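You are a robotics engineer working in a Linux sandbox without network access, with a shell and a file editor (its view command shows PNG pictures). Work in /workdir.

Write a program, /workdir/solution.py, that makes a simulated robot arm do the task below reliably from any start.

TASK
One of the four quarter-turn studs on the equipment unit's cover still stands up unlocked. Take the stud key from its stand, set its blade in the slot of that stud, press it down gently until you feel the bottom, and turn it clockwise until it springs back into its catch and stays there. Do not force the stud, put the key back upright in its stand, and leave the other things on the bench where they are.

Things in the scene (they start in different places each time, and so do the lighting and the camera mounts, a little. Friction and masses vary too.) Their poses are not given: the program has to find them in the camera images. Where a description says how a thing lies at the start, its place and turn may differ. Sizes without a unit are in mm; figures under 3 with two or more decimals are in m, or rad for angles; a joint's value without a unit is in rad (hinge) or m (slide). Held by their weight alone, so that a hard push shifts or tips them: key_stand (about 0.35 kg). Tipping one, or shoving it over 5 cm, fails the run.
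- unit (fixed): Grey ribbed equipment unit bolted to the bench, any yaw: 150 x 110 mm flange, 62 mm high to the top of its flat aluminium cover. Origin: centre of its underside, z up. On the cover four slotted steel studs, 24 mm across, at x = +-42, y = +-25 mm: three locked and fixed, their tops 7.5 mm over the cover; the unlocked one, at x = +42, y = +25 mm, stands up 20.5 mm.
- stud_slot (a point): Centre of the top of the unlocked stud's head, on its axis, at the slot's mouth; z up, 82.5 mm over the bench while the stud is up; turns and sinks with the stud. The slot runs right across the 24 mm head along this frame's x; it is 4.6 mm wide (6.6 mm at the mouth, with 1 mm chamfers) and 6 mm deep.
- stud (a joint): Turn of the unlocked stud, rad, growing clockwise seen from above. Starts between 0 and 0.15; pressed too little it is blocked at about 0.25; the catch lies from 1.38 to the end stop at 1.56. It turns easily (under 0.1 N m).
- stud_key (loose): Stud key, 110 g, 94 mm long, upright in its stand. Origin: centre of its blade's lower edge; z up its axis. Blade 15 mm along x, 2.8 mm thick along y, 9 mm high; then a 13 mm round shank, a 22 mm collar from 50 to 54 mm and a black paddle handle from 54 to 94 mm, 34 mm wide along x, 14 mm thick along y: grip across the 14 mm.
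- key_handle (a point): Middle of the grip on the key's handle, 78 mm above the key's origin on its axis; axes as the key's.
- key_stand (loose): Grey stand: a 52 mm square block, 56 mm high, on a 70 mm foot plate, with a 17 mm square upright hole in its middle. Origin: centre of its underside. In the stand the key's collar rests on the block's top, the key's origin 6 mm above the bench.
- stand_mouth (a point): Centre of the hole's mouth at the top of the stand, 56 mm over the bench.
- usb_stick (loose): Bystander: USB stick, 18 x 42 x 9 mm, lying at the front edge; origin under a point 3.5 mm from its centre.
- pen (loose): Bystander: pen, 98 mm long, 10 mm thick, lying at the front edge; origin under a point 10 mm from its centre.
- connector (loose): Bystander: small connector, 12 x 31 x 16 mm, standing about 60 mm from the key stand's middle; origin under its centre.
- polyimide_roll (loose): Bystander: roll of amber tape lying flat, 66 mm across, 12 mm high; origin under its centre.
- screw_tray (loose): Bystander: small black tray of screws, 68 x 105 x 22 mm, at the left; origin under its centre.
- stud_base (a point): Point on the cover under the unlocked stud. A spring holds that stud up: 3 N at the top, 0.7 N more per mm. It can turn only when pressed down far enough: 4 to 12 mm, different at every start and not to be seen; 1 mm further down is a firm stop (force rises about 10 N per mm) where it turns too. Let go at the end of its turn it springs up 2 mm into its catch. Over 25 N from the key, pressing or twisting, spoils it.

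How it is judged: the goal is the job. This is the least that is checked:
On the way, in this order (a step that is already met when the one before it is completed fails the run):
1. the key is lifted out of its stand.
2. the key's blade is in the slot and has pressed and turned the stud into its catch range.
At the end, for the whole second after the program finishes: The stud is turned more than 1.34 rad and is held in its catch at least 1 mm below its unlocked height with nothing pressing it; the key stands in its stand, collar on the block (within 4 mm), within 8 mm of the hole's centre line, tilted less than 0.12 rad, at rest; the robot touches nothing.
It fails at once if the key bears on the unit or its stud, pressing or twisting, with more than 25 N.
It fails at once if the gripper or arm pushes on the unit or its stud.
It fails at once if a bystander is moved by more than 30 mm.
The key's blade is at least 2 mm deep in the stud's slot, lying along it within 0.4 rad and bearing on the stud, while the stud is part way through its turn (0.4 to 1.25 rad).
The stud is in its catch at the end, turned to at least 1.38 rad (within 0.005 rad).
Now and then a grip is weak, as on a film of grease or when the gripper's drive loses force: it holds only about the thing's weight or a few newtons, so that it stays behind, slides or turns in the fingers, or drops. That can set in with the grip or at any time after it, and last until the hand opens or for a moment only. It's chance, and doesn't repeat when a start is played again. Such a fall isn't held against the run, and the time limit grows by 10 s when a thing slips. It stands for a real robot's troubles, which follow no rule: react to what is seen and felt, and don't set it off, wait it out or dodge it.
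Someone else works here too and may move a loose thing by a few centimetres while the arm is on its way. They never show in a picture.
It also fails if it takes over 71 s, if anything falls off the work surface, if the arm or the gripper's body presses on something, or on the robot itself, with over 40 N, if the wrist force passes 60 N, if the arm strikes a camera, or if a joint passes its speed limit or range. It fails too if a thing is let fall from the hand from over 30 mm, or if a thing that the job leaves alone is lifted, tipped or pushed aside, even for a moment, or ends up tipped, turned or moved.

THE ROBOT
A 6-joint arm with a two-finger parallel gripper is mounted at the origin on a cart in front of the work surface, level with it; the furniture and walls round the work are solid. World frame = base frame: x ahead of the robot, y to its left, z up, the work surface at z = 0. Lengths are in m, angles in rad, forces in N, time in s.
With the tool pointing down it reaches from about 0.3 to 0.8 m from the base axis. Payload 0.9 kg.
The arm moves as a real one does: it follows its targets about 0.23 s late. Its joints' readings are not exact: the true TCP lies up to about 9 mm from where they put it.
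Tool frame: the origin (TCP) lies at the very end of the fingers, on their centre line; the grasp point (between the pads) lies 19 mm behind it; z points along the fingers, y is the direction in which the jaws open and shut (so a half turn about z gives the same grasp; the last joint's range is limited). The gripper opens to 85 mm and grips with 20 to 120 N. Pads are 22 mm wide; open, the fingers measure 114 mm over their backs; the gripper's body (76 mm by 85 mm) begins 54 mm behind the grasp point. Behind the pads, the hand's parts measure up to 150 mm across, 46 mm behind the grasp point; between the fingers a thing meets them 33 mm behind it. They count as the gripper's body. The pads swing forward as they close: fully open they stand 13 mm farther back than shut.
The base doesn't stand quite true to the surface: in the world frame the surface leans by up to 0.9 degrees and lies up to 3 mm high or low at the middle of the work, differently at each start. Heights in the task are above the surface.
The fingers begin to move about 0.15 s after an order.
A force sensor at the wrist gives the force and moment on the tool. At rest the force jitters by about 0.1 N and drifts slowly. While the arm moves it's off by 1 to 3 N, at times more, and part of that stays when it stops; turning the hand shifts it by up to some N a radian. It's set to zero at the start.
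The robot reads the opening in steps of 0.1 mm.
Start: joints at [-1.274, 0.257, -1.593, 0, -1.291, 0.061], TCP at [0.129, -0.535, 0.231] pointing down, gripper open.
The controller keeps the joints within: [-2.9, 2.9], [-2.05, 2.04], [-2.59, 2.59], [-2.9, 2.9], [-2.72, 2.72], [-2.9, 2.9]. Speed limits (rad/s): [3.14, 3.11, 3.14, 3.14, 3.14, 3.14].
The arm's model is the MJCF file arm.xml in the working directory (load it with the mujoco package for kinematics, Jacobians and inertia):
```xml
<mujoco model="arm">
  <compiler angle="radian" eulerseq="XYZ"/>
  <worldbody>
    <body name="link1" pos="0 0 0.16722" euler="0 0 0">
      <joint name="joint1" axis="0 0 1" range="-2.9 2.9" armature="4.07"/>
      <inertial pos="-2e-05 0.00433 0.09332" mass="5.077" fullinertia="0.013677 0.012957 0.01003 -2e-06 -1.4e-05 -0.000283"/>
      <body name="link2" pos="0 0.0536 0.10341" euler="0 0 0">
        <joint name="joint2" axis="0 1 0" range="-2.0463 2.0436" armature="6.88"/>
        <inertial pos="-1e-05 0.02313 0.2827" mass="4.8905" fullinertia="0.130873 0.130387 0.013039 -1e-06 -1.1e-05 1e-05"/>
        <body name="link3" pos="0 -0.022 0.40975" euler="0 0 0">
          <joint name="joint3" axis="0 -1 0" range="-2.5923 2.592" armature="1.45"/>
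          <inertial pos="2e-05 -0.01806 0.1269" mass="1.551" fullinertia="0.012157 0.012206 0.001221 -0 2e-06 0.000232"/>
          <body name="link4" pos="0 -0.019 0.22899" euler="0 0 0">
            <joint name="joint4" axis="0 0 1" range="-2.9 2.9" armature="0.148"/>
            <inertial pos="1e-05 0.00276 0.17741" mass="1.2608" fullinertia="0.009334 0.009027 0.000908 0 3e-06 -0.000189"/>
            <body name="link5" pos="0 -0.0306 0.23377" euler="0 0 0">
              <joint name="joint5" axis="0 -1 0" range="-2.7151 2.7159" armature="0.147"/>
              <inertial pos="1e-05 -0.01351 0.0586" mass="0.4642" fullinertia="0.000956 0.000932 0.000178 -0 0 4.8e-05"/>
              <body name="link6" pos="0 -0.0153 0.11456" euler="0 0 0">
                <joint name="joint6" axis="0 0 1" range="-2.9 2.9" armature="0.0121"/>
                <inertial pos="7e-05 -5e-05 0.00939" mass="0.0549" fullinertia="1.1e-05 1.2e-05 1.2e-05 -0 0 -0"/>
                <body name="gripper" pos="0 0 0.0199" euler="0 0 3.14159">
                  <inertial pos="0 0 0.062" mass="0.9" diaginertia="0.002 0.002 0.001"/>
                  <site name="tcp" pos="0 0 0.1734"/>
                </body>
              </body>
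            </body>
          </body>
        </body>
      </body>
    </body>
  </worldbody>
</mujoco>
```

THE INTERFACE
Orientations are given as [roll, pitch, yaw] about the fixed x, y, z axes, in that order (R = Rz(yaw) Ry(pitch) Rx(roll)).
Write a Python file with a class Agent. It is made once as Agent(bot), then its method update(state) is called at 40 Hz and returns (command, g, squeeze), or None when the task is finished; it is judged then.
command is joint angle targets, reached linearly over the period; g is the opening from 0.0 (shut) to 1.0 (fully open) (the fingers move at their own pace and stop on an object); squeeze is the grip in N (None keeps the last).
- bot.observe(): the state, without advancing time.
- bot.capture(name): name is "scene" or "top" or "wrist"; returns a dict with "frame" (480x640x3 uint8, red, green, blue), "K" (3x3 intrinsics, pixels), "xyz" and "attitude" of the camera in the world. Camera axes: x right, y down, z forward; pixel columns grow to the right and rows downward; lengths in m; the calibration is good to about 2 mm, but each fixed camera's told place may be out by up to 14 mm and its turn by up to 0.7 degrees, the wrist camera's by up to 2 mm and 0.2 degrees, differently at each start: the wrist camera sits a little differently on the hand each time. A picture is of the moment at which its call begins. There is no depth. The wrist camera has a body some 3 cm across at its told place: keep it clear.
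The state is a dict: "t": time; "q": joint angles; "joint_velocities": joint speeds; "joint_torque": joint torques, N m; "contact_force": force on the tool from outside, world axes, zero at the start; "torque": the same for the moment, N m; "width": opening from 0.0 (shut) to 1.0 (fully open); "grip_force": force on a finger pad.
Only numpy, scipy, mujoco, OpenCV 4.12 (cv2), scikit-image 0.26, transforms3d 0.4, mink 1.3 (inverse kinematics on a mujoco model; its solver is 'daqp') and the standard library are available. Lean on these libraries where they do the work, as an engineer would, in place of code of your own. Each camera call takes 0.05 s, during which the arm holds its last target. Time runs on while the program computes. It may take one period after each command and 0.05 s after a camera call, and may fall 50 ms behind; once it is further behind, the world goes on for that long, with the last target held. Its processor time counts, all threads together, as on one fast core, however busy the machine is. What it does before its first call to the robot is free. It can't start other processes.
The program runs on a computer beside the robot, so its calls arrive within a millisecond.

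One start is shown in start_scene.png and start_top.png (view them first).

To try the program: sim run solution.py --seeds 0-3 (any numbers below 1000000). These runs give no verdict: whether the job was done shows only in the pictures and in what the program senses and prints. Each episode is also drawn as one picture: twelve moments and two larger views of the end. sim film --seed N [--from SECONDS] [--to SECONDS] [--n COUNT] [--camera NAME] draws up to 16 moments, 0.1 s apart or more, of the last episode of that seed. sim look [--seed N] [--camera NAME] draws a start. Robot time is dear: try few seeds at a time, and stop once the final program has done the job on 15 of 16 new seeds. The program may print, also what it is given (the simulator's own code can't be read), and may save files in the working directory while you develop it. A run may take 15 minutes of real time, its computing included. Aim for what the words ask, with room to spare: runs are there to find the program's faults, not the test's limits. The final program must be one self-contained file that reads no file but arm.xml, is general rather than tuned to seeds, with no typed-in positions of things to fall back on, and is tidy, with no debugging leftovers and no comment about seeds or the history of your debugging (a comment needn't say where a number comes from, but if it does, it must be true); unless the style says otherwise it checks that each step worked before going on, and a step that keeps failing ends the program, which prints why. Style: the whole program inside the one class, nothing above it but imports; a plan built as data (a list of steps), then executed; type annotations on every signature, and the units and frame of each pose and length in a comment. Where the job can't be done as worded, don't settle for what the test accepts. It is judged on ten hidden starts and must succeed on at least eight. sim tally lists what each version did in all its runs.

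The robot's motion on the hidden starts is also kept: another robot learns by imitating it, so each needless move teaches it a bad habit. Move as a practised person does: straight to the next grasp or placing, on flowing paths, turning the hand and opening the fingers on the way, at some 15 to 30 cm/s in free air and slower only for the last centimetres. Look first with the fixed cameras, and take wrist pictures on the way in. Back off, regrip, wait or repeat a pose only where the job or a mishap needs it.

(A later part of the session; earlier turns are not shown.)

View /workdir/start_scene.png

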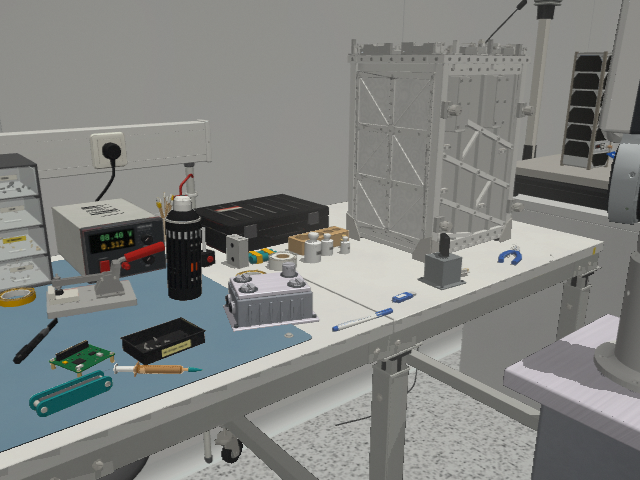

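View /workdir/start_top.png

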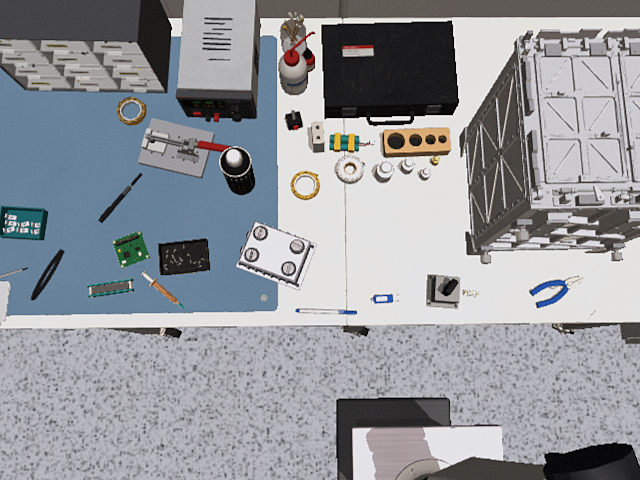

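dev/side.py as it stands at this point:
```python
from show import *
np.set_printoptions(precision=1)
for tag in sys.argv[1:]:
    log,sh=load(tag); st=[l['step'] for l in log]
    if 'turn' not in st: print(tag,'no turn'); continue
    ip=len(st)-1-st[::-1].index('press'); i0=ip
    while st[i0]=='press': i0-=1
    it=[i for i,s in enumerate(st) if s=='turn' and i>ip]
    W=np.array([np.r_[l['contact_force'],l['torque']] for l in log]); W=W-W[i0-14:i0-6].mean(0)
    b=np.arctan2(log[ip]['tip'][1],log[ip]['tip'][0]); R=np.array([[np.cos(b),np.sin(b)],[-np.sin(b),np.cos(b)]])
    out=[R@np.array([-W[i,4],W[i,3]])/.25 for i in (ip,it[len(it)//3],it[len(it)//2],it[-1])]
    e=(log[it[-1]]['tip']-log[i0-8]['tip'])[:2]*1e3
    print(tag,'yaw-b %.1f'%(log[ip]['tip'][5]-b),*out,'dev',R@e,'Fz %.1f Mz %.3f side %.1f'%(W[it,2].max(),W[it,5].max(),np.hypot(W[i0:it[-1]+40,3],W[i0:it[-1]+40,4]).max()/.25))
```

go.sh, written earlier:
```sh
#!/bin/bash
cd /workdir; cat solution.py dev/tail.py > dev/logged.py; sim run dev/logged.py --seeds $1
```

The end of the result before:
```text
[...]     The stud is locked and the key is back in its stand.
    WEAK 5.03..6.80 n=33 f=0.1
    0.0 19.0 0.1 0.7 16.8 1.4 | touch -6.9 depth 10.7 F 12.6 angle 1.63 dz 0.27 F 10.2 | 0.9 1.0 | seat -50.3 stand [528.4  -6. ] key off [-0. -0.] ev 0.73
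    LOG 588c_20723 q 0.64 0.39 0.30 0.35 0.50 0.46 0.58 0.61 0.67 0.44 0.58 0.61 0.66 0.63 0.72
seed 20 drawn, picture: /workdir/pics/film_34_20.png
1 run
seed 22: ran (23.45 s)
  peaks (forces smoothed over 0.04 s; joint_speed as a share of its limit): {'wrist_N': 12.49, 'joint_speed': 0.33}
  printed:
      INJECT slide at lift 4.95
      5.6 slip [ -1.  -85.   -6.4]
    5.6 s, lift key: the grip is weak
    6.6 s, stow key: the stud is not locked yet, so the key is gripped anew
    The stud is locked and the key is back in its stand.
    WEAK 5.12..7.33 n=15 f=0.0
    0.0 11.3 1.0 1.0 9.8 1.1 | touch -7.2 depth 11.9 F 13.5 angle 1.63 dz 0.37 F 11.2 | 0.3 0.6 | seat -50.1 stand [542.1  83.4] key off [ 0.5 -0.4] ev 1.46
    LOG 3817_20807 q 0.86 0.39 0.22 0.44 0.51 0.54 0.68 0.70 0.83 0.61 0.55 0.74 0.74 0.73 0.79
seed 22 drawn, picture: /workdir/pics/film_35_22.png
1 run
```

```bash
cd /workdir; dev/go.sh 30-41 | grep -v -e drawn -e printed | sed 's/(forces.*limit)//' | tee dev/batch1.txt; cd dev; python side.py $(grep -o 'LOG [0-9a-f_]*' batch1.txt | cut -c5-)
```

```text
seed 30: ran (20.57 s)
  peaks : {'wrist_N': 10.34, 'joint_speed': 0.56}
    The stud is locked and the key is back in its stand.
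    0.0 23.3 4.5 0.9 22.9 2.3 | touch -7.2 depth 8.0 F 10.3 angle 1.63 dz 0.26 F 7.8 | 2.0 1.7 | seat -49.8 stand [551.2  82.5] key off [0.1 0.4] ev 0.67
    LOG bce3_20892 q 0.83 0.32 0.36 0.21 0.58 0.40 0.57 0.63 0.79 0.66 0.79 0.34 0.55 0.46 0.69 0.67 0.74
seed 31: ran (20.2 s)
  peaks : {'wrist_N': 12.92, 'joint_speed': 0.5}
    The stud is locked and the key is back in its stand.
    0.0 12.1 0.8 14.8 0.7 | touch -5.7 depth 8.8 F 11.2 angle 1.63 dz 0.22 F 8.3 | 0.2 0.2 | seat -50.0 stand [451.2 149.2] key off [ 0.5 -0.1] ev 0.39
    LOG 107a_20887 q 0.79 0.33 0.18 0.32 0.56 0.76 0.79 0.66 0.78 0.60 0.55 0.62 0.69 0.71 0.63
seed 32: ran (21.04 s, 0.17 s of it while the program computed)
  peaks : {'wrist_N': 11.78, 'joint_speed': 0.33}
    The stud is locked and the key is back in its stand.
    0.0 0.0 19.7 1.5 0.0 19.0 0.9 | touch -7.3 depth 10.5 F 12.6 angle 1.63 dz 0.22 F 10.2 | 1.0 1.6 | seat -49.0 stand [581.4 119.8] key off [ 0.3 -0.4] ev 1.00
    LOG b1b1_20908 q 0.82 0.35 0.19 0.37 0.62 0.39 0.69 0.59 0.80 0.66 0.72 0.31 0.54 0.48 0.42 0.71 0.73 0.82
seed 33: ran (19.27 s)
  peaks : {'wrist_N': 11.51, 'joint_speed': 0.42}
    The stud is locked and the key is back in its stand.
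    0.0 8.0 1.8 5.9 0.6 | touch -6.1 depth 9.4 F 11.8 angle 1.63 dz 0.33 F 9.4 | 1.6 1.0 | seat -49.7 stand [528.3 113.6] key off [ 0.5 -0.2] ev 1.15
    LOG 5429_20898 q 0.81 0.28 0.23 0.33 0.54 0.58 0.49 0.74 0.84 0.47 0.54 0.61 0.75 0.73 0.87
seed 34: ran (19.3 s)
  peaks : {'wrist_N': 9.9, 'joint_speed': 0.55}
    The stud is locked and the key is back in its stand.
    0.0 19.0 0.5 20.5 2.5 | touch -6.1 depth 6.8 F 10.3 angle 1.63 dz 0.23 F 7.7 | 0.8 0.6 | seat -50.1 stand [597.4 199.3] key off [ 0.2 -0.5] ev 1.13
    LOG 9e6d_20957 q 0.76 0.33 0.35 0.23 0.56 0.66 0.75 0.74 0.81 0.60 0.55 0.70 0.70 0.71 0.81
seed 35: ran (23.05 s, 0.05 s of it while the program computed)
  peaks : {'wrist_N': 10.46, 'joint_speed': 0.49}
    6.0 s, lift key: the grip is weak
    8.0 s, stow key: the stud is not locked yet, so the key is gripped anew
    The stud is locked and the key is back in its stand.
    WEAK 5.55..8.53 n=91 f=20.4
    0.0 4.8 0.4 0.0 7.0 1.9 | touch -5.8 depth 7.4 F 10.3 angle 1.63 dz 0.27 F 8.2 | 0.8 1.0 | seat -49.8 stand [505.  260.8] key off [-0.1 -0.2] ev 0.76
    LOG 3ab8_20980 q 0.62 0.15 0.31 0.21 0.56 0.69 0.68 0.65 0.73 0.60 0.54 0.69 0.70 0.69 0.81
seed 36: ran (19.72 s)
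  peaks : {'wrist_N': 9.76, 'joint_speed': 0.54}
    The stud is locked and the key is back in its stand.
    0.0 13.2 0.5 12.3 1.4 | touch -7.4 depth 5.5 F 9.4 angle 1.63 dz 0.32 F 6.8 | 0.8 0.8 | seat -50.5 stand [581.7  76.6] key off [0.2 0. ] ev 2.03
    LOG 23a7_20969 q 0.73 0.27 0.36 0.27 0.60 0.57 0.84 0.69 0.85 0.59 0.58 0.75 0.72 0.75 0.84
seed 37: ran (20.11 s, 0.06 s of it while the program computed)
  peaks : {'wrist_N': 9.75, 'joint_speed': 0.33}
    The stud is locked and the key is back in its stand.
    0.0 6.1 0.5 6.1 1.7 | touch -7.7 depth 7.2 F 10.4 angle 1.63 dz 0.35 F 7.3 | 1.0 0.8 | seat -49.6 stand [570.2  48.8] key off [0.5 0.4] ev 1.35
    LOG 444b_20978 q 0.73 0.44 0.20 0.21 0.47 0.61 0.81 0.73 0.82 0.61 0.57 0.73 0.69 0.70 0.69
seed 38: ran (23.02 s)
  peaks : {'wrist_N': 11.58, 'joint_speed': 0.33}
    6.0 s, lift key: the grip is weak
    7.8 s, stow key: the stud is not locked yet, so the key is gripped anew
    11.0 s, seat blade: the blade missed the slot
      11.2 slip [  0.3 -67.5  -2.9]
      16.7 slip [ -0.4 -69.3   3.3]
    The stud is locked and the key is back in its stand.
    WEAK 5.53..11.20 n=101 f=27.8
    0.0 10.5 0.2 0.3 0.8 8.8 0.1 0.0 0.2 | touch -5.6 depth 6.0 F 9.8 angle 1.63 dz 0.31 F 7.6 | 2.2 2.0 | seat -50.7 stand [525.4 206.7] key off [ 0.4 -0.6] ev 1.15
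    LOG 8967_21071 q 0.71 0.37 0.24 0.32 0.58 0.72 0.71 0.58 0.61 0.39 0.54 0.53 0.52 0.54 0.61 0.69 0.67 0.73
seed 39: ran (18.96 s, 0.06 s of it while the program computed)
  peaks : {'wrist_N': 11.55, 'joint_speed': 0.45}
    The stud is locked and the key is back in its stand.
    0.0 7.9 0.8 8.7 0.4 | touch -6.4 depth 5.3 F 9.1 angle 1.63 dz 0.28 F 6.4 | 1.5 1.8 | seat -50.4 stand [464.5 162.1] key off [-0.1 -0.4] ev 0.98
    LOG 8cae_21033 q 0.72 0.29 0.31 0.33 0.56 0.65 0.59 0.72 0.67 0.58 0.54 0.70 0.71 0.72 0.83
seed 40: ran (19.0 s)
  peaks : {'wrist_N': 14.22, 'joint_speed': 0.55}
    The stud is locked and the key is back in its stand.
    0.0 29.0 0.7 28.8 0.6 | touch -6.8 depth 7.0 F 9.6 angle 1.63 dz 0.33 F 7.4 | 1.2 0.8 | seat -49.7 stand [461.3 104. ] key off [ 0.2 -0.2] ev 1.03
    LOG 7c65_21057 q 0.55 0.31 0.22 0.25 0.56 0.48 0.50 0.62 0.63 0.46 0.57 0.50 0.73 0.72 0.82
seed 41: ran (20.0 s)
  peaks : {'wrist_N': 12.9, 'joint_speed': 0.33}
    The stud is locked and the key is back in its stand.
    0.0 14.3 0.2 13.3 0.6 | touch -3.5 depth 12.8 F 13.7 angle 1.63 dz 0.33 F 11.2 | 1.1 0.8 | seat -48.1 stand [582.6 109.4] key off [-0.1 -0. ] ev 1.08
    LOG e821_21049 q 0.71 0.25 0.24 0.28 0.60 0.48 0.66 0.66 0.63 0.51 0.58 0.70 0.56 0.59 0.77
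12 run
bce3_20892 yaw-b -0.6 [-1.   0.1] [-1.7 -0.9] [-4.1 -2. ] [-5.7 -1.9] dev [-0.3 -1. ] Fz 11.3 Mz 0.047 side 6.1
107a_20887 yaw-b -0.7 [-1.4 -0.2] [-1.9 -1.3] [-4.  -1.7] [-5.1 -1.2] dev [-0.  -0.2] Fz 12.5 Mz 0.059 side 5.2
b1b1_20908 yaw-b 1.5 [-1.7  0.1] [-2.1  0.1] [-4.2  0.9] [-5.3  3.2] dev [0.1 0.1] Fz 13.1 Mz 0.079 side 6.2
5429_20898 yaw-b 1.1 [-1.9  0.6] [-1.7 -0.1] [-2.1 -0.6] [-3.4 -0.8] dev [ 0.2 -0. ] Fz 12.4 Mz 0.048 side 3.5
9e6d_20957 yaw-b 1.7 [-1.6  0.4] [-3.4 -0.4] [-4.6 -0.9] [-5.1 -0.1] dev [-0. -0.] Fz 11.2 Mz 0.055 side 5.1
3ab8_20980 yaw-b 1.6 [-1.9  0.8] [-2.2  0.8] [-2.8  1.8] [-2.6  3.5] dev [ 0.3 -0.3] Fz 11.6 Mz 0.053 side 4.4
23a7_20969 yaw-b -0.1 [-1.3  0.3] [-0.9 -1.3] [-2.7 -2.4] [-4.9 -3.3] dev [-0.1 -0.7] Fz 9.6 Mz 0.067 side 5.9
444b_20978 yaw-b 0.6 [-1.8 -0.2] [-1.7 -0.8] [-1.1 -0.2] [-1.6 -2.4] dev [ 0.3 -0.4] Fz 10.8 Mz 0.123 side 2.9
8967_21071 yaw-b 0.6 [-1.  -0.3] [-1.2 -0.2] [-0.8 -0.3] [-1.9 -1.7] dev [ 0.3 -0.3] Fz 10.6 Mz 0.049 side 2.6
8cae_21033 yaw-b 1.4 [-1.1  0.5] [-1.8 -0.4] [-2.1 -0.5] [-1.9 -1.6] dev [ 0.3 -0. ] Fz 9.6 Mz 0.041 side 2.5
7c65_21057 yaw-b -0.2 [-1.3  0.1] [-0.9  0.9] [-0.   1.1] [-1.4  0.1] dev [0.3 0. ] Fz 10.6 Mz 0.044 side 2.0
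e821_21049 yaw-b 1.5 [-2.  -0.9] [-2.9 -0.6] [-4.5 -0.4] [-3.   2.3] dev [0.3 0.1] Fz 14.4 Mz 0.053 side 5.6
```

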